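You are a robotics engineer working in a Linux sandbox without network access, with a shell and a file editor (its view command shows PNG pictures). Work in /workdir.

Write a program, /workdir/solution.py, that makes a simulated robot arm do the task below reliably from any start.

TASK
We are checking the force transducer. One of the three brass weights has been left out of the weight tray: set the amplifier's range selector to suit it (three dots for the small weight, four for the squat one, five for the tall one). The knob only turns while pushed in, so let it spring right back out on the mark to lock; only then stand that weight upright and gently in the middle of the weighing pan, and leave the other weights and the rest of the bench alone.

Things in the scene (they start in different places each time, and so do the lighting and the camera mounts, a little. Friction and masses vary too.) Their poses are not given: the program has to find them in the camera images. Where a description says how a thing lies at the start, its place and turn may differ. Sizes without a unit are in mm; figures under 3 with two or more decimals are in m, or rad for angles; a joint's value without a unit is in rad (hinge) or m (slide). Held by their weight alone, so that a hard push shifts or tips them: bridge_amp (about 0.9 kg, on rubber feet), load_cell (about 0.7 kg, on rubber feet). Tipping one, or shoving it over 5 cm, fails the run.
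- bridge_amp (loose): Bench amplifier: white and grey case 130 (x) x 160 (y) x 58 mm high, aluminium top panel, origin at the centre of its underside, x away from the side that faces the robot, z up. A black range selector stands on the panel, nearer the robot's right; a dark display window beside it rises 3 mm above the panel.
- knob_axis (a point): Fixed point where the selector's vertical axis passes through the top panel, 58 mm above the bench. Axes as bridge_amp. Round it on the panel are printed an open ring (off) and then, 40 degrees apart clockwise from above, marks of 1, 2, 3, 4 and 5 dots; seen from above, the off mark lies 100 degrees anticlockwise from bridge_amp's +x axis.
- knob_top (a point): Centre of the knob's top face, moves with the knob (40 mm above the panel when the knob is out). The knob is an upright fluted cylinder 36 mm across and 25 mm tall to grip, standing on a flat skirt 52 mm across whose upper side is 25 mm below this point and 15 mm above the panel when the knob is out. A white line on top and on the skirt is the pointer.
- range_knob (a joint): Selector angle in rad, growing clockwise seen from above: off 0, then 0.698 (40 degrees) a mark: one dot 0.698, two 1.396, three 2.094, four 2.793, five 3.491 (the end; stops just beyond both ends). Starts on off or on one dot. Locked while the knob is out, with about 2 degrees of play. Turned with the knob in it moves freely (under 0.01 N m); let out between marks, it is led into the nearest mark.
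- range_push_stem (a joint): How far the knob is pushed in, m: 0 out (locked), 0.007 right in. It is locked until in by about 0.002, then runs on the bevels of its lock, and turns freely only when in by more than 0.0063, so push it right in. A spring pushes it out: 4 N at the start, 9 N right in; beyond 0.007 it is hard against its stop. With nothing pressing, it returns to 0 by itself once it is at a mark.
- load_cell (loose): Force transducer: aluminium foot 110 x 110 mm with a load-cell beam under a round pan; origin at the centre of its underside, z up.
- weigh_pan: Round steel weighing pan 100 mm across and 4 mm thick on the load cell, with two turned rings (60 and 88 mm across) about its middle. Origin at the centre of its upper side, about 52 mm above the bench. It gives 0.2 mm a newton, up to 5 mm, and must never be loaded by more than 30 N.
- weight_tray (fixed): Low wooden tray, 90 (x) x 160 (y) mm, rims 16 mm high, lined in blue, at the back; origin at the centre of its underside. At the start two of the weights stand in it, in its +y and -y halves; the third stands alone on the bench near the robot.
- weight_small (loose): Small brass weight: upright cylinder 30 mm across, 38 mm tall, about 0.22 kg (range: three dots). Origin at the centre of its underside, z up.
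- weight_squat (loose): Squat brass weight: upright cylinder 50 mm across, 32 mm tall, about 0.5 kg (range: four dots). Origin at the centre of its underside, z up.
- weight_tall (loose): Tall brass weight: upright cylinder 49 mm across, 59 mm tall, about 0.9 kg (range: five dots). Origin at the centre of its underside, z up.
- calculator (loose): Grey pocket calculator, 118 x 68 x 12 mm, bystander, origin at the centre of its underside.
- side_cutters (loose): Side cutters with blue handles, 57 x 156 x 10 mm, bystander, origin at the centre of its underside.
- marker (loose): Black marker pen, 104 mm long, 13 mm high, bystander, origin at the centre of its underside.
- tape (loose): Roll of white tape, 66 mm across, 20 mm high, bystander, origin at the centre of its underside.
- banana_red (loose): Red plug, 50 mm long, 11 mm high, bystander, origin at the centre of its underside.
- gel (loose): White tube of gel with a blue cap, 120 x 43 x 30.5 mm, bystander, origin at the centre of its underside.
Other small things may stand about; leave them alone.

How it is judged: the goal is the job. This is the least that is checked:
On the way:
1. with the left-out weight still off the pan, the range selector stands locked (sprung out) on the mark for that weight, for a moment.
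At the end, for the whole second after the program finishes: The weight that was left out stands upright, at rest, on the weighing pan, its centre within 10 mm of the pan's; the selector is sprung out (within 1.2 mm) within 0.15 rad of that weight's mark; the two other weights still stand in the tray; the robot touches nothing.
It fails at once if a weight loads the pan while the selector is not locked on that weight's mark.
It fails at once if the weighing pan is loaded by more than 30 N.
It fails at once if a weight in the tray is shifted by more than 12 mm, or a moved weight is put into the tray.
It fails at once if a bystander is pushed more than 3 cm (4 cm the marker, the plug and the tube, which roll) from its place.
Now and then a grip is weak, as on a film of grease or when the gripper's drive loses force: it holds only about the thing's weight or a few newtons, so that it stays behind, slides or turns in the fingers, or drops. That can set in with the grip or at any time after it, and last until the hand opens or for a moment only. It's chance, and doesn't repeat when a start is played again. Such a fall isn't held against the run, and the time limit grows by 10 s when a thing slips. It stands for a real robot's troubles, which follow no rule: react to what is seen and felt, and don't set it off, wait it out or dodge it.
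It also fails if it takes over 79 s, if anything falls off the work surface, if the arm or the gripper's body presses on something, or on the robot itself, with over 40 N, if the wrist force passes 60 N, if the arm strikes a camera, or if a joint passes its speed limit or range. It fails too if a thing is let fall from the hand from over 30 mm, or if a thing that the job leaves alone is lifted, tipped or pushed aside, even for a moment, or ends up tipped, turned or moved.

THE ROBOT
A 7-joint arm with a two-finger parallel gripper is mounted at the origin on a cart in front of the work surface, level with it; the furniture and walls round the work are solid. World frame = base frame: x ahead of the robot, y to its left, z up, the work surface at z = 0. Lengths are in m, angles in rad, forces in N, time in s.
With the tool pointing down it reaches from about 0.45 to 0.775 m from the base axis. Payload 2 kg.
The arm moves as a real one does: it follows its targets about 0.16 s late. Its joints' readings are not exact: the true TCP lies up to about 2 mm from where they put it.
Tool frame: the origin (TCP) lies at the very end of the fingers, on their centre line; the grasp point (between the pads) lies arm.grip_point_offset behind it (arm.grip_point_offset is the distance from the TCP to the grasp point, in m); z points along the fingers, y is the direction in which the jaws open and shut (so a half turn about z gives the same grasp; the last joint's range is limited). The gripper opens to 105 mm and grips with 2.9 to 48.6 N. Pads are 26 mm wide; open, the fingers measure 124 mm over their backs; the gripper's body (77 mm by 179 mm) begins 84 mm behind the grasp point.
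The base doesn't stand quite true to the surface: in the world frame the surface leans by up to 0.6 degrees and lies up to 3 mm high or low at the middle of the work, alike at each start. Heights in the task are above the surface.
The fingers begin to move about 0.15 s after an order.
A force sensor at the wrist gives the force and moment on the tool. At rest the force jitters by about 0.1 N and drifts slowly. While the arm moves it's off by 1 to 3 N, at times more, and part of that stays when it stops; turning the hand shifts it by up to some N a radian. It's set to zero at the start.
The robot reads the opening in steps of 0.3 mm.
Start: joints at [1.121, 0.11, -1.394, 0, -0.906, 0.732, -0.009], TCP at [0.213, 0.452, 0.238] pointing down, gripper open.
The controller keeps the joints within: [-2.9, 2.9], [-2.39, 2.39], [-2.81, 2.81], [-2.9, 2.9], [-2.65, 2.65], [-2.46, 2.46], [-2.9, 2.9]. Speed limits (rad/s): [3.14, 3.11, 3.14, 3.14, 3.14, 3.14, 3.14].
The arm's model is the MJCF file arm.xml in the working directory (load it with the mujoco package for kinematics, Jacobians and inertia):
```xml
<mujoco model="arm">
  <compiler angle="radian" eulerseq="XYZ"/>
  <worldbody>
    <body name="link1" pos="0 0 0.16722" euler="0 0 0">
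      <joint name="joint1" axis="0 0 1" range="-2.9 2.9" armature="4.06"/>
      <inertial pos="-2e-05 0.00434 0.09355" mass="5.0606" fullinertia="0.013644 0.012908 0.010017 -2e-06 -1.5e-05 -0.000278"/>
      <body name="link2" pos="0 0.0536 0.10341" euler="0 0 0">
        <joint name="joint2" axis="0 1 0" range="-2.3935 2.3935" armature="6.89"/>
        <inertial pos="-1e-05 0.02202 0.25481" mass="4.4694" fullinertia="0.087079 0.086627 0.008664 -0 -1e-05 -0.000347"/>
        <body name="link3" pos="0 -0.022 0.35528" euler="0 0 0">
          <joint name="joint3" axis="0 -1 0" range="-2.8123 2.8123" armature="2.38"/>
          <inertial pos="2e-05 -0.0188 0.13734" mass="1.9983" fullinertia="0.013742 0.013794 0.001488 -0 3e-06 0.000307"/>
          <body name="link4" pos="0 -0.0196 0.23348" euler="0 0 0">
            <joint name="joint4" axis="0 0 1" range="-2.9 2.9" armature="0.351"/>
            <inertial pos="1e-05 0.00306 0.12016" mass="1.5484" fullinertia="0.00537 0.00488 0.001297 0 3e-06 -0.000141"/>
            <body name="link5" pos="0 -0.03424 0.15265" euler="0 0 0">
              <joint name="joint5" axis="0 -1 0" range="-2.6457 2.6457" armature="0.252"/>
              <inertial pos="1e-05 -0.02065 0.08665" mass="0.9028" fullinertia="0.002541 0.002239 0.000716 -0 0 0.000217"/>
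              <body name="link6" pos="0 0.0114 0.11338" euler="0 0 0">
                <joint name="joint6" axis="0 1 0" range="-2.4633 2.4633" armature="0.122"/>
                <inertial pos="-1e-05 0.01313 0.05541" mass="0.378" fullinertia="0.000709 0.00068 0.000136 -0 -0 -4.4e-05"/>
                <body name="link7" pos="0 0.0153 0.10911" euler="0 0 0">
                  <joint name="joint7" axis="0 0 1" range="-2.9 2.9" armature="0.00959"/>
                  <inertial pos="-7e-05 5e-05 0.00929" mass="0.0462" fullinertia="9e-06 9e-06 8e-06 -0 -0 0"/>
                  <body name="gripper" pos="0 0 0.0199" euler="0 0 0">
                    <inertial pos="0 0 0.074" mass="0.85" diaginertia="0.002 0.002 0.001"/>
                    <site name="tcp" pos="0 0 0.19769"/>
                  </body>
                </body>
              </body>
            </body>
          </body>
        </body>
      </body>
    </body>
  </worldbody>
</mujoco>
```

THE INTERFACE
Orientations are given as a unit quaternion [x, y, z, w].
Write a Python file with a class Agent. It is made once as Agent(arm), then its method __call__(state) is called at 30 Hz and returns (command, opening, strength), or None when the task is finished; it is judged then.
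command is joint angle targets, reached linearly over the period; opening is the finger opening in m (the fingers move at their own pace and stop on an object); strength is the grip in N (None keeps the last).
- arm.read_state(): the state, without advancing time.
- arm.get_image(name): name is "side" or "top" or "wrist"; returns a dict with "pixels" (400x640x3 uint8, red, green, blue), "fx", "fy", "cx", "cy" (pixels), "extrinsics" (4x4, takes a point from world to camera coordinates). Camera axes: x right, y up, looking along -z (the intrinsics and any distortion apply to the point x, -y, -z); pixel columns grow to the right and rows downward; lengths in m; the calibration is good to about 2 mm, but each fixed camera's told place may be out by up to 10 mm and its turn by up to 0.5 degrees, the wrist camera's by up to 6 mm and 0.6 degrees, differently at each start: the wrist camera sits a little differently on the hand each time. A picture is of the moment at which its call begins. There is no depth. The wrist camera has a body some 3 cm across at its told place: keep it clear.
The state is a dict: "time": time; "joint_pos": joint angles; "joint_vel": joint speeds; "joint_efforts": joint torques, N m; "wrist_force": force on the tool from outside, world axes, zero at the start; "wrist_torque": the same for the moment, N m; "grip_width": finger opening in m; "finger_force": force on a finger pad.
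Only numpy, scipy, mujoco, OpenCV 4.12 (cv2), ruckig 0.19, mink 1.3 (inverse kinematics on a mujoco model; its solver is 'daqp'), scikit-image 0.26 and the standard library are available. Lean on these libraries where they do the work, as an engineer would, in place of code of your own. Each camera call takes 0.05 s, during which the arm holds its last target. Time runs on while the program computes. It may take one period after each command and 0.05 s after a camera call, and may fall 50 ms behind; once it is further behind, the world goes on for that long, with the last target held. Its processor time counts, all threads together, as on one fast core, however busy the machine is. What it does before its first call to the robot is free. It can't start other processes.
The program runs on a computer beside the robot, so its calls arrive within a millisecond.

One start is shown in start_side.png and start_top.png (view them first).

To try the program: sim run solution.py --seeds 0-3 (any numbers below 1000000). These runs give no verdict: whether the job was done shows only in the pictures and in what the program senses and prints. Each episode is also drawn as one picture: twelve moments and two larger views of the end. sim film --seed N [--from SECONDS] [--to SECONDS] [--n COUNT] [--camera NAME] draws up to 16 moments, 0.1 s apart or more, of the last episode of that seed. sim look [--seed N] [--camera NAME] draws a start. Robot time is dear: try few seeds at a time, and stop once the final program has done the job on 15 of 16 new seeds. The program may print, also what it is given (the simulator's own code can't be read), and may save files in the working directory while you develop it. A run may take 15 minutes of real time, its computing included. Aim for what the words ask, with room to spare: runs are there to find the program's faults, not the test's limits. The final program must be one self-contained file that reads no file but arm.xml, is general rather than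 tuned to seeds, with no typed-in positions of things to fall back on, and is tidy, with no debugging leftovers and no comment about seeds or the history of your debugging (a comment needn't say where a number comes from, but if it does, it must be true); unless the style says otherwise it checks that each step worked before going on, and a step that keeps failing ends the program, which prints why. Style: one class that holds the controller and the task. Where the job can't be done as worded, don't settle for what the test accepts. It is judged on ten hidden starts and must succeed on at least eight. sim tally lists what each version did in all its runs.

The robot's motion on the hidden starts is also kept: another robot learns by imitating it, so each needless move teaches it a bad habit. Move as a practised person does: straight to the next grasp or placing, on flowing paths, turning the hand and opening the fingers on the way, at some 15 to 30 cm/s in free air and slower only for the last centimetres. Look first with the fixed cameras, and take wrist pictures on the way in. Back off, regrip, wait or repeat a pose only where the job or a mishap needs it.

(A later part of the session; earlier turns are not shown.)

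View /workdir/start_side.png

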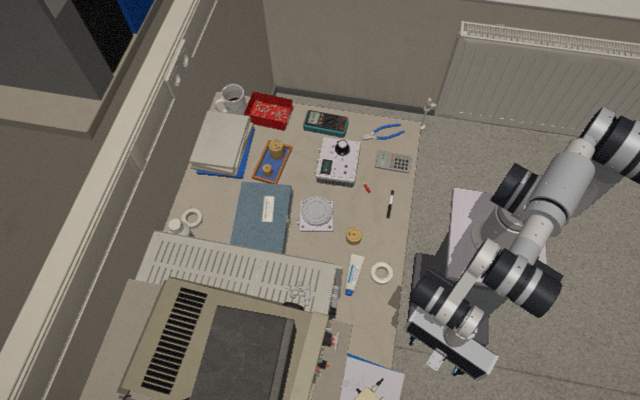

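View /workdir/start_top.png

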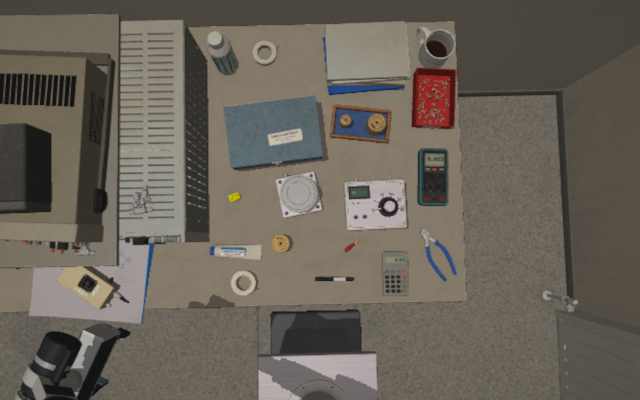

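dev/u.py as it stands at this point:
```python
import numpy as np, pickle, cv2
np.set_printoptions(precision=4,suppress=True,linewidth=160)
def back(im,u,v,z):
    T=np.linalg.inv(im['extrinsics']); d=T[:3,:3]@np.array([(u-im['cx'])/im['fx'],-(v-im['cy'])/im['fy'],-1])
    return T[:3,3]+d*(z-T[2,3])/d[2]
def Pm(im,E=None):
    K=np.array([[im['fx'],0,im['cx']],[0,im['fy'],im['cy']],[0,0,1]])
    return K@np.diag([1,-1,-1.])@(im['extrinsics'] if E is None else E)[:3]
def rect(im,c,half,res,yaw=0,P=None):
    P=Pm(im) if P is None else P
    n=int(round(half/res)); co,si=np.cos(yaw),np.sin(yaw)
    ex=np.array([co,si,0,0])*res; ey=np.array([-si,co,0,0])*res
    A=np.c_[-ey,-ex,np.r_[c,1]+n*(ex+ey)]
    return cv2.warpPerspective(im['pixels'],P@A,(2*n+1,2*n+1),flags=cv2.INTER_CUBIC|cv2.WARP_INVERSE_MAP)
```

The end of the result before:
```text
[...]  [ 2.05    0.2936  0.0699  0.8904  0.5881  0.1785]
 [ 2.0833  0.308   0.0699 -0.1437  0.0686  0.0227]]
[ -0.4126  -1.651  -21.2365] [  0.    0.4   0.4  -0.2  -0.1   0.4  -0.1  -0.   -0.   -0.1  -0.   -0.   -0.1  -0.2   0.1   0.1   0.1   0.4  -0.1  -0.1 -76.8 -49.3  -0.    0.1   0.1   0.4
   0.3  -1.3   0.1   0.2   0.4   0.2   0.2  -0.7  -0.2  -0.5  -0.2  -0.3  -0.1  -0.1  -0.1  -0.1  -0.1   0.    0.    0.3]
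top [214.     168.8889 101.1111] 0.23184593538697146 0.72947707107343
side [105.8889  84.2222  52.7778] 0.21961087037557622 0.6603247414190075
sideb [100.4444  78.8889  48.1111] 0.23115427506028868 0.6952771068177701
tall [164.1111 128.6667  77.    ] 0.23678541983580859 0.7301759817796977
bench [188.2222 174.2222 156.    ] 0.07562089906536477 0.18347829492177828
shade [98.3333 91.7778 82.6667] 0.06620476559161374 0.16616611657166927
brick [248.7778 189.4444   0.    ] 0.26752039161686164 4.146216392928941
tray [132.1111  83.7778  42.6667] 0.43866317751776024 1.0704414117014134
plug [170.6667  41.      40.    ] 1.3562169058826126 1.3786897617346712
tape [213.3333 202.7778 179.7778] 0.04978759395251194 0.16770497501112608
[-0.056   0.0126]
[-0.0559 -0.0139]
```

```bash
cd /workdir; cat > solution.py <<'E'
"""Set the amplifier's range for the left-out weight, then stand that weight on the pan.

The top camera finds things roughly; wrist pictures taken on the way make them exact.
The tool points down throughout, so a pose is (x, y, z, heading), the heading being the
world direction from the fingers to the wrist camera. Units are m, rad, N and s.
"""
from collections import namedtuple

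import cv2
import mink
import mujoco
import numpy as np
import ruckig
from scipy import ndimage
from scipy.optimize import least_squares
from scipy.spatial.transform import Rotation

Weight = namedtuple("Weight", "name radius height load mark grasp_height")
Picture = namedtuple("Picture", "pixels projection eye tool opening")
Stroke = namedtuple("Stroke", "start shift profile")

PERIOD = 1 / 30
PICTURE_TIME = 0.05
ARM_LAG = 0.16
TIME_LIMIT = 75.0
ATTEMPTS = 3

WEIGHTS = (Weight("small", 0.0150, 0.038, 2.2, 3, 0.008),
           Weight("squat", 0.0250, 0.032, 4.9, 4, 0.007),
           Weight("tall", 0.0245, 0.059, 8.8, 5, 0.018))

# The amplifier. Heights of the knob's parts are above the panel, with the knob out.
PANEL_HEIGHT = 0.058
SKIRT_HEIGHT = 0.015
KNOB_HEIGHT = 0.040
KNOB_WIDTH = 0.036
KNOB_CAP_RADIUS = 0.014
KNOB_TRAVEL = 0.007
OFF_ANGLE = np.radians(100)
MARK_STEP = np.radians(40)
DOT_ROWS = (0.0365, 0.0413)
DOT_PITCH = 0.0048
PUSH_FORCE = 13.0

PAN_HEIGHT = 0.052
PAN_RADIUS = 0.050
PAN_RINGS = (0.030, 0.044)

# Parts of the hand that the wrist camera sees, in the tool frame: a plate with two holes,
# and the middle of the blue pad's image, given for shut fingers.
PLATE_HOLES = np.array([[-0.0499, 0.0081, -0.1171], [-0.0499, -0.0081, -0.1171]])
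PLATE_CORNER = np.array([-0.0560, -0.0139, -0.1171])
PAD_MIDDLE = np.array([-0.0004, -0.00165, -0.0212])

FREE_SPEED = 0.28
KNOB_LOOK_HEIGHT = 0.175
TRAVEL_HEIGHT = 0.135
CARRY_CLEARANCE = 0.012
KNOB_GRIP = 15.0
WEIGHT_GRIP = 40.0


class Agent:
    """Controller and task. The task is a generator that yields once a control period."""

    def __init__(self, arm):
        cv2.setNumThreads(1)
        self.arm = arm
        self.model = mujoco.MjModel.from_xml_path("arm.xml")
        self.data = mujoco.MjData(self.model)
        self.joints = mink.Configuration(self.model)
        self.tool_task = mink.FrameTask("tcp", "site", position_cost=1.0, orientation_cost=0.5)
        self.posture_task = mink.PostureTask(self.model, [1e-4, 1e-3, 1e-3, 1e-2, 1e-3, 1e-3, 1e-5])
        self.joint_limits = [mink.ConfigurationLimit(self.model)]

        self.state = None
        self.clock = 0.0            # time along the strokes
        self.last_picture = -np.inf
        self.origin = None          # pose to which the running strokes are added
        self.strokes = []
        self.opening = 0.105
        self.strength = KNOB_GRIP
        self.mount_error = np.eye(4)

        self.dial = None            # knob axis on the panel and the amplifier's turn: x, y, z, yaw
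        self.dial_sightings = []
        self.pointer = None         # selector angle
        self.pan = None
        self.pan_sightings = []
        self.stand = None           # centre of the weight's underside
        self.weight = None
        self.misfits = []           # for each picture, how badly each of WEIGHTS fits
        self.clutter = None         # bench points taken up by other things, from the weight
        self.dots = self._dial_dots()
        self.steps = self._task()

    def __call__(self, state):
        self.state = state
        try:
            if state["time"] > TIME_LIMIT:
                raise RuntimeError("out of time")
            next(self.steps)
        except StopIteration:
            return None
        except RuntimeError as reason:
            print(f"Stopped: {reason}")
            return None
        return self._command(), self.opening, self.strength

    # ---------------------------------------------------------------- task

    def _task(self):
        self._take_control()
        self._survey()
        self._calibrate_wrist()
        yield from self._go_to_knob()
        for _ in range(ATTEMPTS):
            yield from self._turn_knob()
            if (yield from self._leave_knob()):
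                break
            yield from self._return_to_knob()
        else:
            raise RuntimeError("the selector does not lock on its mark")
        for _ in range(ATTEMPTS + 1):
            if (yield from self._pick()) and (yield from self._carry()):
                yield from self._set_down()
            yield from self._let_go()
            if self._on_pan():
                print(f"Done: the {self.weight.name} weight is on the pan, range {self.weight.mark}.")
                return
            yield from self._go_to_weight()
        raise RuntimeError("the weight keeps slipping or missing the middle of the pan")

    def _go_to_knob(self):
        """Fly to the knob, measuring the weight, the pan and the dial as they pass."""
        self.opening = KNOB_WIDTH + 0.009
        self._move(*self.dial[:2], KNOB_LOOK_HEIGHT, self._mark_direction(0.5))
        arrival = self.clock + self._time_left()
        while self.clock < arrival - 0.35 or self.pointer is None:
            if self.clock > arrival + 1.5:
                raise RuntimeError("the wrist camera cannot read the selector")
            if self._picture_due(0.3) and self._look_on_the_way():
                self._move(*self.dial[:2], duration=max(arrival - self.clock, 0.4))
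            yield
        if self.weight is None or not self.pan_sightings:
            raise RuntimeError("the wrist camera did not find the weight and the pan")

    def _look_on_the_way(self):
        """Take a wrist picture if it would show something new; True if the knob's place changed."""
        view = self._view()
        weight = len(self.misfits) < 3 and self._in_view(view, self.stand, 0.035)
        pan = len(self.pan_sightings) < 2 and self._in_view(view, self.pan, 0.03)
        dial = self._in_view(view, self.dial[:3] + 0.03 * self._direction(self.dial[3] + MARK_STEP), 0.0)
        if not (weight or pan or dial):
            return False
        picture = self._picture("wrist")
        before = self.dial[:2].copy()
        if pan:
            rough, first = self.pan.copy(), not self.pan_sightings
            if self._measure_pan(picture) and first:
                # The top camera is out by much the same for everything near the pan.
                if not self.dial_sightings:
                    self.dial[:3] += self.pan - rough
                self.stand[2] = self.pan[2] - PAN_HEIGHT
        if weight:
            self._identify_weight(picture)
        if dial and self._measure_dial(picture):
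            pointer = self._read_pointer(picture)
            if pointer is not None:
                self.pointer = round(pointer / MARK_STEP) * MARK_STEP
        return bool(np.any(self.dial[:2] != before))

    def _turn_knob(self):
        """Press the skirt with the fingertips, turn to the weight's mark and let the knob out."""
        self._move(z=self.dial[2] + SKIRT_HEIGHT + 0.002, speed=0.16)
        while self._time_left() > 0.15:
            clear = self._pose()[2] > self.dial[2] + KNOB_HEIGHT + 0.035
            if clear and self._picture_due(0.25) and self._measure_dial(self._picture("wrist")):
                self._move(*self.dial[:2], duration=0.3)
            yield
        unloaded = self._force()[2]
        skirt = self.dial[2] + SKIRT_HEIGHT
        self._move(z=skirt - KNOB_TRAVEL + 0.001, speed=0.02)
        while self._time_left() > 0:
            push = self._force()[2] - unloaded
            if push > 2.5:
                self.opening, self.strength = KNOB_WIDTH - 0.006, KNOB_GRIP
            if push > PUSH_FORCE:
                self._halt()
            yield
        self.opening, self.strength = KNOB_WIDTH - 0.006, KNOB_GRIP
        deadline = self.clock + 3.0
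        while self._press(unloaded) < PUSH_FORCE - 2.0 or self.state["finger_force"] < 1.0:
            if self.clock > deadline or self._pose()[2] < skirt - KNOB_TRAVEL - 0.005:
                raise RuntimeError("the knob cannot be pushed right in")
            yield
        if abs(self.state["grip_width"] - KNOB_WIDTH) > 0.004:
            raise RuntimeError("the fingers are not round the knob")

        self._move(heading=self._goal()[3] - (self.weight.mark * MARK_STEP - self.pointer))
        while self._time_left() > 0 or abs(self._pose()[3] - self._goal()[3]) > 0.015:
            self._press(unloaded)
            yield
        self._move(z=self._goal()[2] + KNOB_TRAVEL + 0.001, speed=0.03)
        yield from self._until_left(0.15)
        self.opening = 2 * max(self.weight.radius, KNOB_WIDTH / 2) + 0.018
        yield from self._until_open(KNOB_WIDTH + 0.002)

    def _press(self, unloaded):
        """One step of holding the push on the knob at PUSH_FORCE; returns the push."""
        push = self._force()[2] - unloaded
        if np.linalg.norm(self._force()) > 45:
            raise RuntimeError("the knob is jammed")
        self.origin[2] += np.clip(0.0004 * (push - PUSH_FORCE), -0.004, 0.004) * PERIOD
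        return push

    def _leave_knob(self):
        """Set off for the weight; True if the selector is seen locked on its mark."""
        self._move(z=TRAVEL_HEIGHT + 0.01, speed=0.2)
        while self._target()[2] < self.dial[2] + KNOB_HEIGHT + 0.012:
            yield
        self._move(*self.stand[:2], heading=self._grasp_heading())
        start = self._pose()
        while self._time_left() > 0.4:
            if np.linalg.norm(self._pose()[:2] - start[:2]) > 0.008 and self._picture_due(0.1):
                picture = self._picture("wrist")
                self._measure_dial(picture)
                pointer, depth = self._read_pointer(picture), self._knob_depth(picture)
                if pointer is not None and depth is not None:
                    self.pointer = pointer
                    return abs(pointer - self.weight.mark * MARK_STEP) < 0.1 and depth < 0.002
            yield
        return False

    def _return_to_knob(self):
        """Go back over the knob and read it again, with the camera on the pointer's side."""
        self.opening = KNOB_WIDTH + 0.009
        for direction in (self.weight.mark, self.weight.mark / 2, 0):
            self._move(*self.dial[:2], KNOB_LOOK_HEIGHT, self._mark_direction(direction))
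            yield from self._settle()
            picture = self._picture("wrist")
            self._measure_dial(picture)
            self.pointer = self._read_pointer(picture)
            if self.pointer is not None:
                self._move(*self.dial[:2], heading=self._mark_direction(self.pointer / MARK_STEP))
                yield from self._until_left(0.3)
                return
        raise RuntimeError("the selector's pointer cannot be seen")

    def _go_to_weight(self):
        self._move(*self.stand[:2], heading=self._grasp_heading())
        yield from self._until_left(0.4)

    def _pick(self):
        """Come down round the weight and grip it; True if the fingers hold it."""
        weight = self.weight
        yield from self._until_left(0.5)
        self._move(z=self.stand[2] + weight.grasp_height, speed=0.2)
        self.opening = 2 * weight.radius + 0.018
        while self._time_left() > 0:
            clear = self._pose()[2] > self.stand[2] + weight.height + 0.03
            if clear and self._picture_due(0.25) and self._in_view(self._view(), self.stand, 0.01):
                place, misfit = self._fit_standing(self._picture("wrist"), weight, self.stand)
                if misfit < 1.0:
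                    self.stand = place
                    self._move(*place[:2], duration=0.3)
            if self._force()[2] > 12:
                self._halt()
                return False
            yield
        self.opening, self.strength = 2 * weight.radius - 0.012, WEIGHT_GRIP
        deadline = self.clock + 1.0
        while self.clock < deadline and self.state["finger_force"] < 0.6 * WEIGHT_GRIP:
            yield
        return self._holding()

    def _holding(self):
        return abs(self.state["grip_width"] - 2 * self.weight.radius) < 0.004

    def _carry(self):
        """Lift the weight and bring it over the pan, watching it; True if it gets there."""
        self.unloaded = self._force()[2]
        self.hang = self._pose()[2] - self.stand[2]     # from the fingertips down to its underside
        grasp = self.hang
        offset = np.zeros(2)
        self._move(z=self.pan[2] + CARRY_CLEARANCE + self.hang, speed=0.16)
        under_way = False
        while not under_way or self._time_left() > 0.2:
            if not self._holding():
                self._halt()
                return False
            if self._picture_due(0.22):
                hang = self._fit_held(self._picture("wrist"))
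                if hang is not None and hang > self.hang + 0.003:
                    self.hang = hang
                    if not under_way:
                        self._halt()
                        yield from self._lower_onto(self.stand[2])
                        return False
                    self._move(z=self.pan[2] + CARRY_CLEARANCE + hang)
            if not under_way and self._target()[2] - self.hang > self.pan[2] - 0.012:
                under_way = True
                self._move(*self.pan[:2], heading=self._placing_heading(), speed=0.22)
            yield
        return True

    def _set_down(self):
        yield from self._lower_onto(self.pan[2])
        self.stand = self.pan.copy()

    def _lower_onto(self, surface):
        """Lower the held weight until the surface bears it."""
        self._move(z=min(surface + self.hang + 0.004, self._goal()[2]), speed=0.06)
        yield from self._until_left(0.1)
        self._move(z=surface + self.weight.grasp_height - 0.005, speed=0.01)
        while self._time_left() > 0 and self._holding():
            if self._force()[2] - self.unloaded > -0.4 * self.weight.load:
                break
            yield
        self._halt()

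    def _let_go(self):
        """Open the hand, rise clear of the weight and see where it stands."""
        weight = self.weight
        self.opening = 2 * weight.radius + 0.018
        yield from self._until_open(2 * weight.radius + 0.003)
        self._move(z=max(self.stand[2] + weight.height + 0.07, TRAVEL_HEIGHT), speed=0.2)
        yield from self._until_left(0.0)
        picture = self._picture("wrist")
        fits = [self._fit_standing(picture, weight, np.r_[self._pose()[:2], z], reach=0.1)
                for z in (self.pan[2], self.pan[2] - PAN_HEIGHT)]
        self.stand, misfit = min(fits, key=lambda fit: fit[1])
        if misfit > 1.5:
            raise RuntimeError("the weight is not seen standing")

    def _on_pan(self):
        return np.linalg.norm(self.stand - self.pan) < 0.006

    def _placing_heading(self):
        """The nearest heading that keeps the camera and the hand's long side off the robot's left."""
        return np.clip(self._goal()[3], np.radians(-125), np.radians(-55))

    def _grasp_heading(self):
        """A heading that needs little turning and leaves room for the fingers beside the weight."""
        headings = np.radians(np.arange(-150, 31, 5))
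        cost = np.abs(headings - self._goal()[3]) + 1.1 * np.maximum(np.abs(headings + np.pi / 2) - 0.6, 0)
        for i, heading in enumerate(headings):
            along = np.abs(self.clutter @ self._direction(heading)[:2]) - 0.014
            across = np.abs(self.clutter @ self._direction(heading + np.pi / 2)[:2]) - self.weight.radius - 0.02
            room = np.maximum(along, across).min(initial=1.0)
            cost[i] += 300 * max(0.012 - room, 0)
        return headings[cost.argmin()]

    def _mark_direction(self, mark):
        return self.dial[3] + OFF_ANGLE - mark * MARK_STEP

    # -------------------------------------------------------------- motion

    def _take_control(self):
        self.joints.update(self.state["joint_pos"])
        self.posture_task.set_target(self.state["joint_pos"])
        self.origin = self._pose()
        self.last_command = None

    def _tool(self, joint_pos):
        self.data.qpos[:] = joint_pos
        mujoco.mj_kinematics(self.model, self.data)
        tool = np.eye(4)
        tool[:3, :3] = self.data.site("tcp").xmat.reshape(3, 3)
        tool[:3, 3] = self.data.site("tcp").xpos
        return tool

    def _pose(self):
        """Where the hand is."""
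        tool = self._tool(self.state["joint_pos"])
        return np.r_[tool[:3, 3], np.arctan2(-tool[1, 0], -tool[0, 0])]

    def _force(self):
        return self.state["wrist_force"]

    def _target(self):
        """Where the hand is told to be now."""
        return self.origin + sum(stroke.shift * stroke.profile.at_time(self.clock - stroke.start)[0][0]
                                 for stroke in self.strokes)

    def _goal(self):
        """Where the hand will be when all strokes have ended."""
        return self.origin + sum(stroke.shift for stroke in self.strokes)

    def _time_left(self):
        return max([stroke.start + stroke.profile.duration - self.clock for stroke in self.strokes], default=0.0)

    def _move(self, x=None, y=None, z=None, heading=None, speed=FREE_SPEED, duration=None):
        """Start a straight, jerk-limited stroke. Strokes add up, so overlapping ones blend."""
        shift = np.array([0.0 if new is None else new - old for new, old in zip((x, y, z, heading), self._goal())])
        length, turn = np.linalg.norm(shift[:3]) + 1e-6, abs(shift[3]) + 1e-6
        if length < 5e-5 and turn < 1e-3:
            return
        request = ruckig.InputParameter(1)
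        request.current_position, request.target_position = [0.0], [1.0]
        request.max_velocity = [min(speed / length, 2.0 / turn)]
        request.max_acceleration = [min(0.8 / length, 6.0 / turn)]
        request.max_jerk = [min(5.0 / length, 35.0 / turn)]
        request.minimum_duration = duration
        profile = ruckig.Trajectory(1)
        ruckig.Ruckig(1).calculate(request, profile)
        self.strokes.append(Stroke(self.clock, shift, profile))

    def _halt(self):
        self.origin, self.strokes = self._target(), []

    def _command(self):
        """Advance the strokes, making up for the time of a picture, and solve for the joints."""
        now = self.arm.read_state()["time"]
        elapsed = PERIOD if self.last_command is None else now - self.last_command
        self.last_command = now
        self.clock += np.clip(elapsed, PERIOD, PERIOD + PICTURE_TIME)
        running = []
        for stroke in self.strokes:
            if self.clock < stroke.start + stroke.profile.duration:
                running.append(stroke)
            else:
                self.origin = self.origin + stroke.shift
        self.strokes = running

        target = self._target()
        cos, sin = np.cos(target[3]), np.sin(target[3])
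        down = mink.SO3.from_matrix(np.array([[-cos, -sin, 0], [-sin, cos, 0], [0, 0, -1.0]]))
        self.tool_task.set_target(mink.SE3.from_rotation_and_translation(down, target[:3]))
        for _ in range(2):
            velocity = mink.solve_ik(self.joints, [self.tool_task, self.posture_task], PERIOD, "daqp",
                                     damping=1e-8, limits=self.joint_limits)
            self.joints.integrate_inplace(velocity, PERIOD)
        return self.joints.q.copy()

    def _until_left(self, seconds):
        while self._time_left() > seconds:
            yield

    def _settle(self):
        end = self.clock + self._time_left() + ARM_LAG
        while self.clock < end:
            yield

    def _until_open(self, width):
        deadline = self.clock + 1.5
        while self.state["grip_width"] < width:
            if self.clock > deadline:
                raise RuntimeError("the fingers do not open")
            yield

    # ------------------------------------------------------------- cameras

    def _picture_due(self, interval):
        return self.clock - self.last_picture >= interval

    def _picture(self, name):
        state = self.arm.read_state()
        image = self.arm.get_image(name)
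        tool = self._tool(state["joint_pos"])
        camera = np.linalg.inv(image["extrinsics"])
        lens = np.array([[image["fx"], 0, -image["cx"]], [0, -image["fy"], -image["cy"]], [0, 0, -1]])
        if name == "wrist":
            self.last_picture = self.clock
            self.lens, self.told_mount = lens, np.linalg.inv(tool) @ camera
            camera = camera @ self.mount_error
        return Picture(image["pixels"], lens @ np.linalg.inv(camera)[:3], camera[:3, 3], tool, state["grip_width"])

    def _view(self):
        """What a wrist picture taken now would be, without its pixels."""
        tool = self._tool(self.state["joint_pos"])
        camera = tool @ self.told_mount @ self.mount_error
        return Picture(None, self.lens @ np.linalg.inv(camera)[:3], camera[:3, 3], tool, self.state["grip_width"])

    @staticmethod
    def _project(projection, points):
        image = np.asarray(points) @ projection[:, :3].T + projection[:, 3]
        return image[..., :2] / image[..., 2:]

    @staticmethod
    def _on_plane(picture, pixels, z):
        """The x, y at which pixels' rays meet a level plane."""
        pixels = np.asarray(pixels, float)
        rays = np.concatenate([pixels, np.ones_like(pixels[..., :1])], -1) @ np.linalg.inv(picture.projection[:, :3]).T
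        return picture.eye[:2] + rays[..., :2] * (z - picture.eye[2]) / rays[..., 2:]

    @staticmethod
    def _direction(angle):
        return np.stack([np.cos(angle), np.sin(angle), np.zeros_like(angle)], -1)

    @staticmethod
    def _plan_view(picture, image, corner, shape, step):
        """Resample an image on a level grid: rows along x and columns along y, from a corner."""
        grid = np.array([[0, step, corner[0]], [step, 0, corner[1]], [0, 0, corner[2]], [0, 0, 1]])
        return cv2.warpPerspective(image, picture.projection @ grid, shape[::-1],
                                   flags=cv2.INTER_LINEAR | cv2.WARP_INVERSE_MAP)

    @staticmethod
    def _sample(image, pixels):
        return ndimage.map_coordinates(image, [pixels[..., 1], pixels[..., 0]], order=1, output=float)

    @staticmethod
    def _darkness(picture, size):
        """How much darker than its surroundings each small mark is, in shadow as in light."""
        grey = cv2.cvtColor(picture.pixels, cv2.COLOR_RGB2GRAY)
        ground = cv2.morphologyEx(grey, cv2.MORPH_CLOSE, np.ones((size, size), np.uint8)).astype(np.float32)
        return (ground - grey) / np.maximum(ground, 50)

    @staticmethod
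    def _tints(pixels):
        """Red against green and red against blue, relative to the picture's commonest colour."""
        red, green, blue = cv2.split(cv2.LUT(pixels, np.log(np.arange(256, dtype=np.float32) + 4)))
        return [tint - np.median(tint[:240:6, ::6]) for tint in (red - green, red - blue)]

    def _brass(self, picture):
        redness, warmth = self._tints(picture.pixels)
        return ((warmth > 0.3) & (warmth < 1.1) & (redness > 0.04) & (redness < 0.32)).astype(np.uint8)

    def _unhidden(self, picture, pixels, margin=3):
        """Which wrist pixels show the scene rather than the hand or nothing."""
        half = picture.opening / 2
        hand = np.array([PLATE_CORNER, [-0.014, -half, 0], [-0.014, half, 0]])
        plate, right, left = self._project(picture.projection @ picture.tool, hand)
        u, v = pixels[..., 0], pixels[..., 1]
        hidden = (u < plate[0] + margin + 1) & (v > plate[1] - margin)
        hidden |= (v > right[1] - margin) & ((u > right[0] - margin - 1) | (u < left[0] + margin + 1))
        return ~hidden & (u > margin) & (u < 639 - margin) & (v > margin) & (v < 385)

    def _in_view(self, view, centre, radius):
        ring = centre + radius * self._direction(np.arange(4) * np.pi / 2)
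        return self._unhidden(view, self._project(view.projection, ring)).all()

    def _calibrate_wrist(self):
        """Find how the wrist camera really sits, from the hand's own plate and pad."""
        picture = self._picture("wrist")
        marks = np.vstack([PLATE_HOLES, PAD_MIDDLE - [0, picture.opening / 2, 0]])
        told = self._project(picture.projection @ picture.tool, marks)

        holes = (self._darkness(picture, 21) > 0.2).astype(np.uint8)
        holes = cv2.morphologyEx(holes, cv2.MORPH_OPEN, cv2.getStructuringElement(cv2.MORPH_ELLIPSE, (9, 9)))
        _, _, stats, centres = cv2.connectedComponentsWithStats(holes)
        centres = centres[(stats[:, 4] > 110) & (stats[:, 4] < 300) & (stats[:, 2:4].max(1) < 22)]
        pairs = [np.array([a, b]) for a in centres for b in centres
                 if abs(b[0] - a[0] - (told[1, 0] - told[0, 0])) < 16 and abs(b[1] - a[1]) < 3]

        red, _, blue = cv2.split(picture.pixels.astype(np.float32))
        excess = blue - red
        _, labels, stats, centres = cv2.connectedComponentsWithStats(((excess > 12) & (excess > blue / 4)).astype(np.uint8))
        pads = np.flatnonzero((stats[:, 4] > 800) & (np.linalg.norm(centres - told[2], axis=1) < 35))
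        if not pairs or len(pads) != 1:
            raise RuntimeError("the wrist camera does not see the hand as it should")
        pad = labels == pads[0]
        pad = (cv2.dilate(pad.astype(np.uint8), np.ones((5, 5))) > 0) & (excess > 0.4 * np.median(excess[pad]))
        seen = np.vstack([min(pairs, key=lambda pair: np.linalg.norm(pair - told[:2])), np.argwhere(pad).mean(0)[::-1]])

        def error(values):
            matrix = np.eye(4)
            matrix[:3, :3], matrix[:3, 3] = Rotation.from_rotvec(values[3:]).as_matrix(), values[:3]
            return matrix

        def residuals(values):
            projection = self.lens @ np.linalg.inv(self.told_mount @ error(values))[:3]
            return np.r_[(self._project(projection, marks) - seen).ravel() / 0.3, values[:3] / 0.004, values[3:] / 0.006]

        self.mount_error = error(least_squares(residuals, np.zeros(6), method="lm").x)

    # ---------------------------------------------------------- top camera

    def _survey(self):
        """Find the amplifier, the load cell and the left-out weight in the top picture."""
        picture = self._picture("top")
        blue = picture.pixels[..., 2].astype(np.float32)

        def amplifier(x, y):
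            shade = np.where((abs(x - 0.010) < 0.065) & (abs(y - 0.030) < 0.080), 1.0, 0.55)
            shade[(abs(x - 0.044) < 0.017) & (abs(y - 0.071) < 0.028)] = 0.25
            shade[(np.hypot(x, y) < 0.026) & (np.hypot(x, y) > KNOB_CAP_RADIUS)] = 0.1
            return shade

        def load_cell(x, y):
            shade = np.where(np.maximum(abs(x), abs(y)) < 0.054, 1.0, 0.6)
            shade[np.hypot(x, y) < PAN_RADIUS] = 0.9
            shade[np.hypot(abs(x) - 0.043, abs(y) - 0.043) < 0.005] = 0.4
            return shade

        place, yaw, score = self._match(picture, blue, amplifier, PANEL_HEIGHT, 0.115, np.arange(-48, 49, 6))
        if score < 0.5:
            raise RuntimeError("the amplifier is not in the top picture")
        self.dial = np.r_[place, yaw]
        self.pan, _, score = self._match(picture, blue, load_cell, PAN_HEIGHT / 2, 0.07, np.arange(-45, 45, 9))
        if score < 0.45:
            raise RuntimeError("the load cell is not in the top picture")
        self.pan[2] = PAN_HEIGHT
        self._find_weight(picture)

    def _match(self, picture, image, pattern, z, half, degrees):
        """Best place, turn and score of a drawn pattern within the arm's reach on the bench."""
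        step, corner = 0.003, np.array([0.28, -0.42, z])
        plan = self._plan_view(picture, image, corner, (185, 260), step)
        count = round(half / step)
        x, y = np.mgrid[-count:count + 1, -count:count + 1] * step
        found = []
        for yaw in np.radians(degrees):
            cos, sin = np.cos(yaw), np.sin(yaw)
            template = cv2.GaussianBlur(pattern(cos * x + sin * y, cos * y - sin * x).astype(np.float32), (3, 3), 0.6)
            _, score, _, (column, row) = cv2.minMaxLoc(cv2.matchTemplate(plan, template, cv2.TM_CCOEFF_NORMED))
            found.append((corner + step * np.array([row + count, column + count, 0]), yaw, score))
        return max(found, key=lambda match: match[2])

    def _find_weight(self, picture):
        """The left-out weight is the round brass thing with a dark middle and no blue lining round it."""
        redness, warmth = self._tints(picture.pixels)
        darkness = self._darkness(picture, 5)
        candidates = []
        for contour in cv2.findContours(self._brass(picture), cv2.RETR_EXTERNAL, cv2.CHAIN_APPROX_NONE)[0]:
            if not 20 < len(contour) < 100:
                continue
            outline = self._on_plane(picture, contour[:, 0], 0.04).astype(np.float32)
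            centre, radius = cv2.minEnclosingCircle(outline)
            centre = np.r_[centre, 0.04]
            fill = cv2.contourArea(outline) / (np.pi * radius ** 2)
            around = centre + (radius + 0.006) * self._direction(np.arange(24) * np.pi / 12)
            lining = np.mean(self._sample(warmth, self._project(picture.projection, around)) < -0.5)
            u, v = np.rint(self._project(picture.projection, centre)).astype(int)
            if 0.011 < radius < 0.034 and fill > 0.6 and lining < 0.2 and 0.3 < np.hypot(*centre[:2]) < 0.8:
                candidates.append((fill + darkness[v - 3:v + 4, u - 3:u + 4].max(), centre, radius))
        if not candidates:
            raise RuntimeError("no weight is seen outside the tray")
        _, centre, radius = max(candidates, key=lambda candidate: candidate[0])
        self.stand = np.r_[centre[:2], 0.0]

        offsets = np.mgrid[-0.08:0.081:0.003, -0.08:0.081:0.003].reshape(2, -1).T
        pixels = self._project(picture.projection, np.c_[centre[:2] + offsets, np.full(len(offsets), 0.02)])
        grey = np.log(cv2.cvtColor(picture.pixels, cv2.COLOR_RGB2GRAY).astype(np.float32) + 4)
        colours = np.stack([self._sample(channel, pixels) for channel in (grey, redness, warmth)], -1)
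        unlike_bench = (np.abs(colours - np.median(colours, 0)) > (0.2, 0.1, 0.12)).any(1)
        shadow = (colours[:, 0] < np.median(colours[:, 0])) & (colours[:, 0] > np.median(colours[:, 0]) - 0.7) \
            & (np.abs(colours - np.median(colours, 0))[:, 1:] < (0.1, 0.12)).all(1)
        self.clutter = offsets[unlike_bench & ~shadow & (np.linalg.norm(offsets, axis=1) > radius + 0.007)]

    # -------------------------------------------------------- wrist camera

    def _dial_dots(self):
        """The printed dots, from the knob's axis, in the amplifier's axes."""
        dots = []
        for mark in range(1, 6):
            angle = OFF_ANGLE - mark * MARK_STEP
            for radius, count in zip(DOT_ROWS, (min(mark, 3), max(mark - 3, 0))):
                for place in np.arange(count) - (count - 1) / 2:
                    dots.append(radius * self._direction(angle) + place * DOT_PITCH * self._direction(angle + np.pi / 2))
        return np.array(dots)

    def _dots_at(self, dial):
        cos, sin = np.cos(dial[3]), np.sin(dial[3])
        return dial[:3] + self.dots @ np.array([[cos, sin, 0], [-sin, cos, 0], [0, 0, 1]])

    def _measure_dial(self, picture):
        """Fit the printed dots in this and the last pictures; True if enough were seen."""
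        darkness = self._darkness(picture, 11)
        _, labels, stats, centres = cv2.connectedComponentsWithStats((darkness > 0.5).astype(np.uint8), connectivity=4)
        width, height, area = stats[:, 2:].T
        near = np.linalg.norm(self._on_plane(picture, centres, self.dial[2]) - self.dial[:2], axis=1) < 0.07
        blobs = []
        for x, y, w, h, _ in stats[near & (area > 6) & (area < 70) & (area > 0.6 * width * height) & (abs(width - height) < 3)]:
            mass = np.maximum(darkness[y - 1:y + h + 1, x - 1:x + w + 1] - 0.3, 0)
            if mass.any():
                blobs.append(np.array(ndimage.center_of_mass(mass))[::-1] + (x - 1, y - 1))
        if len(blobs) < 5:
            return False
        blobs = np.array(blobs)
        found = self._on_plane(picture, blobs, self.dial[2])

        # Each pairing of a dot with a blob proposes a shift; the one that pairs most others wins.
        best = (0.0, None)
        for turn in np.radians([0] if self.dial_sightings else [-6, -3, 0, 3, 6]):
            shifts = (found[None] - self._dots_at(self.dial + [0, 0, 0, turn])[:, None, :2]).reshape(-1, 2)
            pairs = np.flatnonzero(np.linalg.norm(shifts, axis=1) < (0.008 if self.dial_sightings else 0.03))
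            apart = np.linalg.norm(shifts[pairs, None] - shifts[pairs], axis=2) / 0.002
            votes = np.maximum(1 - apart ** 2, 0).sum(1)
            if votes.max(initial=0) > best[0]:
                best = (votes.max(), pairs[apart[votes.argmax()] < 1])
        if best[0] < 4.2:
            return False
        dot, blob = np.divmod(best[1], len(blobs))
        self.dial_sightings = self.dial_sightings[-2:] + [(picture.projection, dot, blobs[blob])]
        level = self.pan[2] - PAN_HEIGHT + PANEL_HEIGHT

        def residuals(dial):
            dots = self._dots_at(dial)
            errors = [(self._project(projection, dots[index]) - pixels).ravel() / 0.2
                      for projection, index, pixels in self.dial_sightings]
            return np.concatenate(errors + [[(dial[2] - level) / 0.002]])

        self.dial = least_squares(residuals, self.dial, loss="soft_l1", x_scale=[1, 1, 1, 30], ftol=1e-4).x
        return True

    def _read_pointer(self, picture):
        """The selector's angle from the white line on the skirt and the top's rim, or None."""
        grey = cv2.cvtColor(picture.pixels, cv2.COLOR_RGB2GRAY)
        angles = np.radians(np.arange(-30, 330))
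        directions = self._direction(self.dial[3] + OFF_ANGLE - angles)
        facing = directions[:, :2] @ (picture.eye - self.dial[:3])[:2] > -0.01
        contrast = np.zeros(len(angles))
        for radii, height, exposed in (((0.021, 0.0225, 0.024), SKIRT_HEIGHT, facing), ((0.0155, 0.016), KNOB_HEIGHT, True)):
            pixels = self._project(picture.projection, self.dial[:3] + [0, 0, height] + np.multiply.outer(radii, directions))
            shade = np.log(self._sample(grey, pixels).mean(0) + 10)
            ridge = shade - np.maximum(np.roll(shade, 10), np.roll(shade, -10))
            contrast += np.maximum(ridge, 0) * (exposed & self._unhidden(picture, pixels).all(0))
        peak = contrast.argmax()
        if contrast[peak] < 0.7:
            return None
        near = np.abs(angles - angles[peak]) < np.radians(7)
        return np.average(angles[near], weights=contrast[near])

    def _knob_depth(self, picture):
        """How far the knob is in, from the edge of its bright cap, or None if that is hidden."""
        grey = cv2.cvtColor(picture.pixels, cv2.COLOR_RGB2GRAY)
        top = self.dial[:3] + [0, 0, KNOB_HEIGHT]
        radii = KNOB_CAP_RADIUS + np.linspace(-0.004, 0.0025, 27)
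        directions = self._direction(np.arange(36) * np.pi / 18)
        pixels = self._project(picture.projection, top + np.multiply.outer(radii, directions))
        shade = self._sample(grey, pixels)
        fall = shade[:-4] - shade[4:]
        edge = fall.argmax(0) + 2
        good = self._unhidden(picture, pixels).all(0) & (fall.max(0) > 25)
        if good.sum() < 12:
            return None
        rim = pixels[edge, np.arange(36)][good]

        def residuals(values):
            depth, radius = values
            return (np.linalg.norm(self._on_plane(picture, rim, top[2] - depth) - top[:2], axis=1) - radius) / 0.0003

        return least_squares(residuals, [0, KNOB_CAP_RADIUS], loss="cauchy", x_scale=1e-3, ftol=1e-4).x[0]

    def _measure_pan(self, picture):
        """Fit the pan's two rings in this and the earlier pictures; True if they were seen."""
        darkness = np.minimum(self._darkness(picture, 5), 0.4)
        step = 0.001
        plan = self._plan_view(picture, darkness, self.pan - [0.08, 0.08, 0], (161, 161), step)
        distance = np.hypot(*np.mgrid[-48:49, -48:49]) * step
        template = sum(np.exp(-((distance - ring) / 0.0012) ** 2) for ring in PAN_RINGS).astype(np.float32)
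        _, score, _, (column, row) = cv2.minMaxLoc(cv2.matchTemplate(plan, template, cv2.TM_CCOEFF_NORMED))
        if score < 0.25:
            return False
        centre = self.pan + step * np.array([row - 32, column - 32, 0])

        rings = np.repeat(PAN_RINGS, 36)
        directions = self._direction(np.arange(72) * np.pi / 18)
        radii = rings + np.linspace(-0.0025, 0.0025, 21)[:, None]
        pixels = self._project(picture.projection, centre + radii[..., None] * directions)
        dark = self._sample(darkness, pixels)
        good = self._unhidden(picture, pixels).all(0) & (dark.max(0) > 0.12)
        if good.sum() < 36:
            return False
        mass = np.maximum(dark - 0.5 * dark.max(0), 0)[:, good, None]
        self.pan_sightings.append((picture, rings[good], (mass * pixels[:, good]).sum(0) / mass.sum(0)))

        def residuals(pan):
            return np.concatenate([np.linalg.norm(self._on_plane(view, points, pan[2]) - pan[:2], axis=1) - ring
                                   for view, ring, points in self.pan_sightings]) / 0.0002

        self.pan = least_squares(residuals, centre, loss="soft_l1", ftol=1e-4).x
        return True

    def _outline(self, picture, around, reach):
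        """Unhidden outline of the largest brass patch within reach of a point, or None."""
        brass = cv2.morphologyEx(self._brass(picture), cv2.MORPH_OPEN, np.ones((3, 3), np.uint8))
        patches = [contour[:, 0] for contour in cv2.findContours(brass, cv2.RETR_EXTERNAL, cv2.CHAIN_APPROX_NONE)[0]
                   if len(contour) > 50
                   and np.linalg.norm(self._on_plane(picture, contour[:, 0].mean(0), around[2]) - around[:2]) < reach]
        if not patches:
            return None
        outline = max(patches, key=cv2.contourArea)[::2]
        outline = outline[self._unhidden(picture, outline)]
        return outline if len(outline) >= 6 else None

    def _gaps(self, picture, outline, weight, base):
        """Distances in pixels from outline points to the silhouette of the weight standing on base."""
        directions = self._direction(np.arange(48) * np.pi / 24)
        rim = base + weight.radius * directions
        corners = self._project(picture.projection, np.vstack([rim, rim + [0, 0, weight.height]]))
        normals = directions[:, :2].T
        return (outline @ normals - (corners @ normals).max(0)).max(1) + 0.4

    def _fit_standing(self, picture, weight, around, reach=0.04, outline=None):
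        """Where the weight stands on the level of a point near it, and the misfit in pixels."""
        middle = around + [0, 0, weight.height / 2]
        if outline is None:
            outline = self._outline(picture, middle, reach)
        if outline is None or len(outline) < 25:
            return around, np.inf
        fit = least_squares(lambda xy: self._gaps(picture, outline, weight, np.r_[xy, around[2]]),
                            self._on_plane(picture, outline.mean(0), middle[2]), loss="soft_l1", ftol=1e-3, max_nfev=10)
        return np.r_[fit.x, around[2]], np.abs(fit.fun).mean()

    def _identify_weight(self, picture):
        """Tell which weight was left out by the silhouette that fits best over all pictures."""
        outline = self._outline(picture, self.stand + [0, 0, 0.02], 0.045)
        if outline is None:
            return
        places, misfits = zip(*[self._fit_standing(picture, weight, self.stand, outline=outline) for weight in WEIGHTS])
        if min(misfits) < 1.5:
            self.misfits.append(misfits)
            best = np.sum(self.misfits, 0).argmin()
            self.weight, self.stand = WEIGHTS[best], places[best]

    def _fit_held(self, picture):
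        """How far the held weight's underside is below the fingertips, or None if it is not seen."""
        tips = picture.tool[:3, 3]
        outline = self._outline(picture, tips, 0.04)
        if outline is None:
            return None
        fit = least_squares(lambda hang: self._gaps(picture, outline, self.weight, tips - [0, 0, hang[0]]),
                            [self.hang], loss="soft_l1", x_scale=1e-3, ftol=1e-3, max_nfev=10)
        return fit.x[0]
E
cat > dev/ttop.py <<'E'
import sys,time,glob; sys.path.insert(0,'.'); sys.path.insert(0,'dev')
from u import *
import solution as S
c=pickle.load(open('dev/cap0.pkl','rb'))
class Arm:
    def read_state(s): return c['state']
    def get_image(s,n): return dict(c[n],pixels=s.px)
arm=Arm(); L=[]
for f in sorted(glob.glob('dev/top/*.png')):
    arm.px=cv2.imread(f)[...,::-1].copy(); a=S.Agent(arm); m=a._match; sc=[]
    def mm(*k): r=m(*k); sc.append(r[2]); return r
    a._match=mm; t=time.process_time()
    try: a._survey()
    except RuntimeError as e: print(f,e,sc); continue
    print(f,a.dial,a.pan[:2],a.stand[:2],np.round(sc,2),len(a.clutter),round(np.hypot(*(a.pan-a.stand)[:2]),3),round(time.process_time()-t,3))
    im=cv2.imread(f); P=Pm(c['top'])
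    for X,col in [(a.dial[:3],(0,0,255)),(a.dial[:3]+.05*a._direction(a.dial[3]),(0,0,255)),(a.pan,(0,0,255)),(a.stand+[0,0,.04],(255,0,0))]: cv2.circle(im,tuple(np.rint(a._project(P,X)).astype(int).tolist()),2,col,-1)
    for o in a.clutter: u,v=np.rint(a._project(P,np.r_[a.stand[:2]+o,.02])).astype(int); im[v,u]=(0,255,0)
    L.append(im[140:310,200:440])
while len(L)%8: L.append(L[0]*0)
cv2.imwrite('dev/o.png',np.vstack([np.hstack(L[i:i+8]) for i in range(0,len(L),8)]))
for f in sorted(glob.glob('dev/wr/*.png')):
    arm.px=cv2.imread(f)[...,::-1].copy(); a=S.Agent(arm); t=time.process_time()
    try: a._calibrate_wrist()
    except RuntimeError as e: print(f,e); continue
    M=a.told_mount@a.mount_error; print(f,(M-a.told_mount)[:3,3]*1e3,np.degrees(S.Rotation.from_matrix(M[:3,:3]@a.told_mount[:3,:3].T).as_rotvec()),round(time.process_time()-t,3))
E
python dev/ttop.py
```

View /workdir/dev/o.png

```text
dev/top/10.png [ 0.58   -0.177   0.058  -0.2094] [0.595 0.156] [0.4478 0.0997] [0.84 0.83] 97 0.158 0.17
dev/top/11.png [ 0.562  -0.213   0.058  -0.3142] [0.511 0.18 ] [0.4353 0.0493] [0.8  0.78] 33 0.151 0.164
dev/top/12.png [ 0.58   -0.171   0.058  -0.2094] [0.565 0.06 ] [0.4182 0.1631] [0.83 0.9 ] 149 0.179 0.17
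dev/top/13.png [ 0.559  -0.195   0.058  -0.1047] [0.586 0.087] [0.466 0.082] [0.88 0.92] 292 0.12 0.176
dev/top/14.png [ 0.535  -0.198   0.058   0.2094] [0.568 0.069] [0.4676 0.1439] [0.85 0.83] 469 0.125 0.186
dev/top/15.png [ 0.577  -0.159   0.058  -0.3142] [0.604 0.066] [0.4591 0.115 ] [0.85 0.84] 8 0.153 0.203
dev/top/16.png [ 0.607  -0.198   0.058  -0.1047] [0.58  0.063] [ 0.4967 -0.0048] [0.81 0.76] 391 0.107 0.184
dev/top/17.png [ 0.607 -0.204  0.058  0.   ] [0.574 0.15 ] [0.463  0.1104] [0.84 0.8 ] 375 0.118 0.215
dev/top/18.png [ 0.613  -0.198   0.058   0.2094] [0.58  0.057] [0.4483 0.0641] [0.82 0.8 ] 159 0.132 0.211
dev/top/19.png [ 0.586  -0.201   0.058  -0.2094] [0.574 0.111] [0.4458 0.0265] [0.83 0.89] 76 0.154 0.207
dev/top/20.png [ 0.568 -0.183  0.058  0.   ] [0.565 0.051] [0.4472 0.1024] [0.73 0.74] 146 0.129 0.221
dev/top/21.png [ 0.541 -0.21   0.058  0.   ] [0.565 0.105] [0.4156 0.1774] [0.76 0.71] 172 0.166 0.212
dev/top/22.png [ 0.562  -0.228   0.058   0.1047] [0.556 0.087] [0.4331 0.0308] [0.79 0.78] 156 0.135 0.205
dev/top/23.png [ 0.568  -0.192   0.058  -0.1047] [0.58 0.15] [0.4689 0.0369] [0.81 0.75] 74 0.158 0.198
dev/top/24.png [ 0.58   -0.183   0.058   0.1047] [0.619 0.102] [0.4719 0.0473] [0.82 0.77] 0 0.157 0.24
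dev/top/25.png [ 0.568 -0.204  0.058  0.   ] [0.574 0.096] [0.4448 0.0328] [0.79 0.77] 85 0.144 0.198
dev/top/26.png [ 0.535  -0.186   0.058   0.1047] [0.577 0.138] [0.5014 0.035 ] [0.84 0.85] 188 0.128 0.164
dev/top/27.png [ 0.622  -0.168   0.058  -0.2094] [0.577 0.177] [0.4716 0.0541] [0.8  0.77] 6 0.162 0.156
dev/top/28.png [ 0.595  -0.159   0.058  -0.3142] [0.556 0.087] [0.4485 0.0673] [0.86 0.87] 393 0.109 0.157
dev/top/29.png [ 0.52   -0.198   0.058  -0.2094] [0.574 0.051] [0.4386 0.0574] [0.85 0.87] 0 0.136 0.171
dev/top/3.png [ 0.613  -0.216   0.058   0.1047] [0.589 0.093] [0.453  0.0528] [0.81 0.84] 49 0.142 0.158
dev/top/30.png [ 0.604 -0.171  0.058  0.   ] [0.598 0.042] [0.469  0.0431] [0.78 0.72] 95 0.129 0.157
dev/top/31.png [ 0.547 -0.177  0.058  0.   ] [0.616 0.078] [0.4988 0.0813] [0.82 0.71] 259 0.117 0.156
dev/top/32.png [ 0.574  -0.144   0.058   0.1047] [0.604 0.153] [0.4321 0.1166] [0.83 0.82] 101 0.176 0.154
dev/top/33.png [ 0.523  -0.204   0.058  -0.1047] [0.553 0.117] [0.4418 0.0328] [0.81 0.8 ] 153 0.14 0.153
dev/top/34.png [ 0.553 -0.198  0.058  0.   ] [0.574 0.117] [0.4599 0.0445] [0.84 0.91] 129 0.135 0.186
dev/top/35.png [ 0.604  -0.21    0.058   0.3142] [0.568 0.063] [0.4469 0.0168] [0.84 0.83] 148 0.13 0.15
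dev/top/36.png [ 0.607  -0.198   0.058   0.1047] [0.586 0.051] [0.43   0.0308] [0.82 0.83] 58 0.157 0.156
dev/top/37.png [ 0.559  -0.171   0.058   0.2094] [0.58  0.135] [0.4416 0.0842] [0.9  0.86] 124 0.147 0.159
dev/top/38.png [ 0.559  -0.198   0.058  -0.1047] [0.601 0.081] [0.4401 0.0965] [0.84 0.77] 93 0.162 0.164
dev/top/39.png [ 0.589 -0.162  0.058  0.   ] [0.616 0.117] [0.4796 0.0292] [0.89 0.87] 13 0.162 0.168
dev/top/4.png [ 0.541  -0.159   0.058  -0.2094] [0.583 0.111] [0.4357 0.1148] [0.84 0.84] 117 0.147 0.159
dev/top/40.png [ 0.553  -0.219   0.058   0.3142] [0.55  0.078] [ 0.4492 -0.0012] [0.87 0.86] 214 0.128 0.169
dev/top/5.png [ 0.565 -0.135  0.058  0.   ] [0.562 0.15 ] [0.4639 0.0581] [0.89 0.89] 214 0.134 0.161
dev/top/6.png [ 0.553  -0.192   0.058  -0.3142] [0.553 0.18 ] [0.4553 0.1056] [0.84 0.86] 235 0.123 0.158
dev/top/7.png [ 0.649  -0.132   0.058  -0.1047] [0.577 0.147] [0.5191 0.0182] [0.86 0.83] 70 0.141 0.179
dev/top/8.png [ 0.613  -0.135   0.058   0.3142] [0.577 0.189] [0.463  0.0514] [0.87 0.87] 18 0.179 0.177
dev/top/9.png [ 0.613  -0.207   0.058   0.1047] [0.589 0.078] [0.4727 0.0782] [0.82 0.76] 284 0.116 0.167
dev/wr/0.png [-2.3827  2.9637  0.5587] [ 0.3951 -0.0213  0.085 ] 0.09
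dev/wr/1.png [ 0.0118 -3.8459 -0.7656] [-0.0714 -1.3647  0.0073] 0.091
dev/wr/10.png [-2.7082 -3.1301 -4.0476] [0.2301 0.0135 0.1367] 0.09
dev/wr/11.png [-3.7172  0.8063 -3.2707] [-0.4273 -0.0799  0.1143] 0.105
dev/wr/12.png [3.0226 0.8365 2.8318] [ 0.3436 -0.1297 -0.1666] 0.091
dev/wr/13.png [0.2175 2.8459 2.0429] [-0.1028  0.1843  0.1464] 0.089
dev/wr/14.png [-2.0013  2.3657  0.0622] [ 0.2945  0.0658 -0.009 ] 0.092
dev/wr/15.png [ 2.9349 -4.6704  2.0641] [ 0.1595 -0.65   -0.0902] 0.094
dev/wr/2.png [-3.5228  0.7513 -1.9551] [-0.2091 -0.0936 -0.0824] 0.091
dev/wr/3.png [1.5091 1.0243 1.3546] [ 0.2789 -0.1526  0.0468] 0.087
dev/wr/4.png [ 2.299   0.1514 -5.9095] [ 0.0459 -0.1376  0.2076] 0.091
dev/wr/5.png [ 5.0999  1.8376 -3.8241] [-0.0364 -0.1046 -0.132 ] 0.09
dev/wr/6.png [0.944  2.2763 3.0587] [ 0.1465 -0.2059  0.129 ] 0.1
dev/wr/7.png [ 1.3214 -2.205   0.016 ] [-0.1522 -0.307   0.3339] 0.091
dev/wr/8.png [-0.3433 -2.2929 -0.0139] [-0.2564 -0.1963 -0.0938] 0.095
dev/wr/9.png [0.1146 2.3436 0.7892] [-0.0831  0.208   0.1241] 0.101
```

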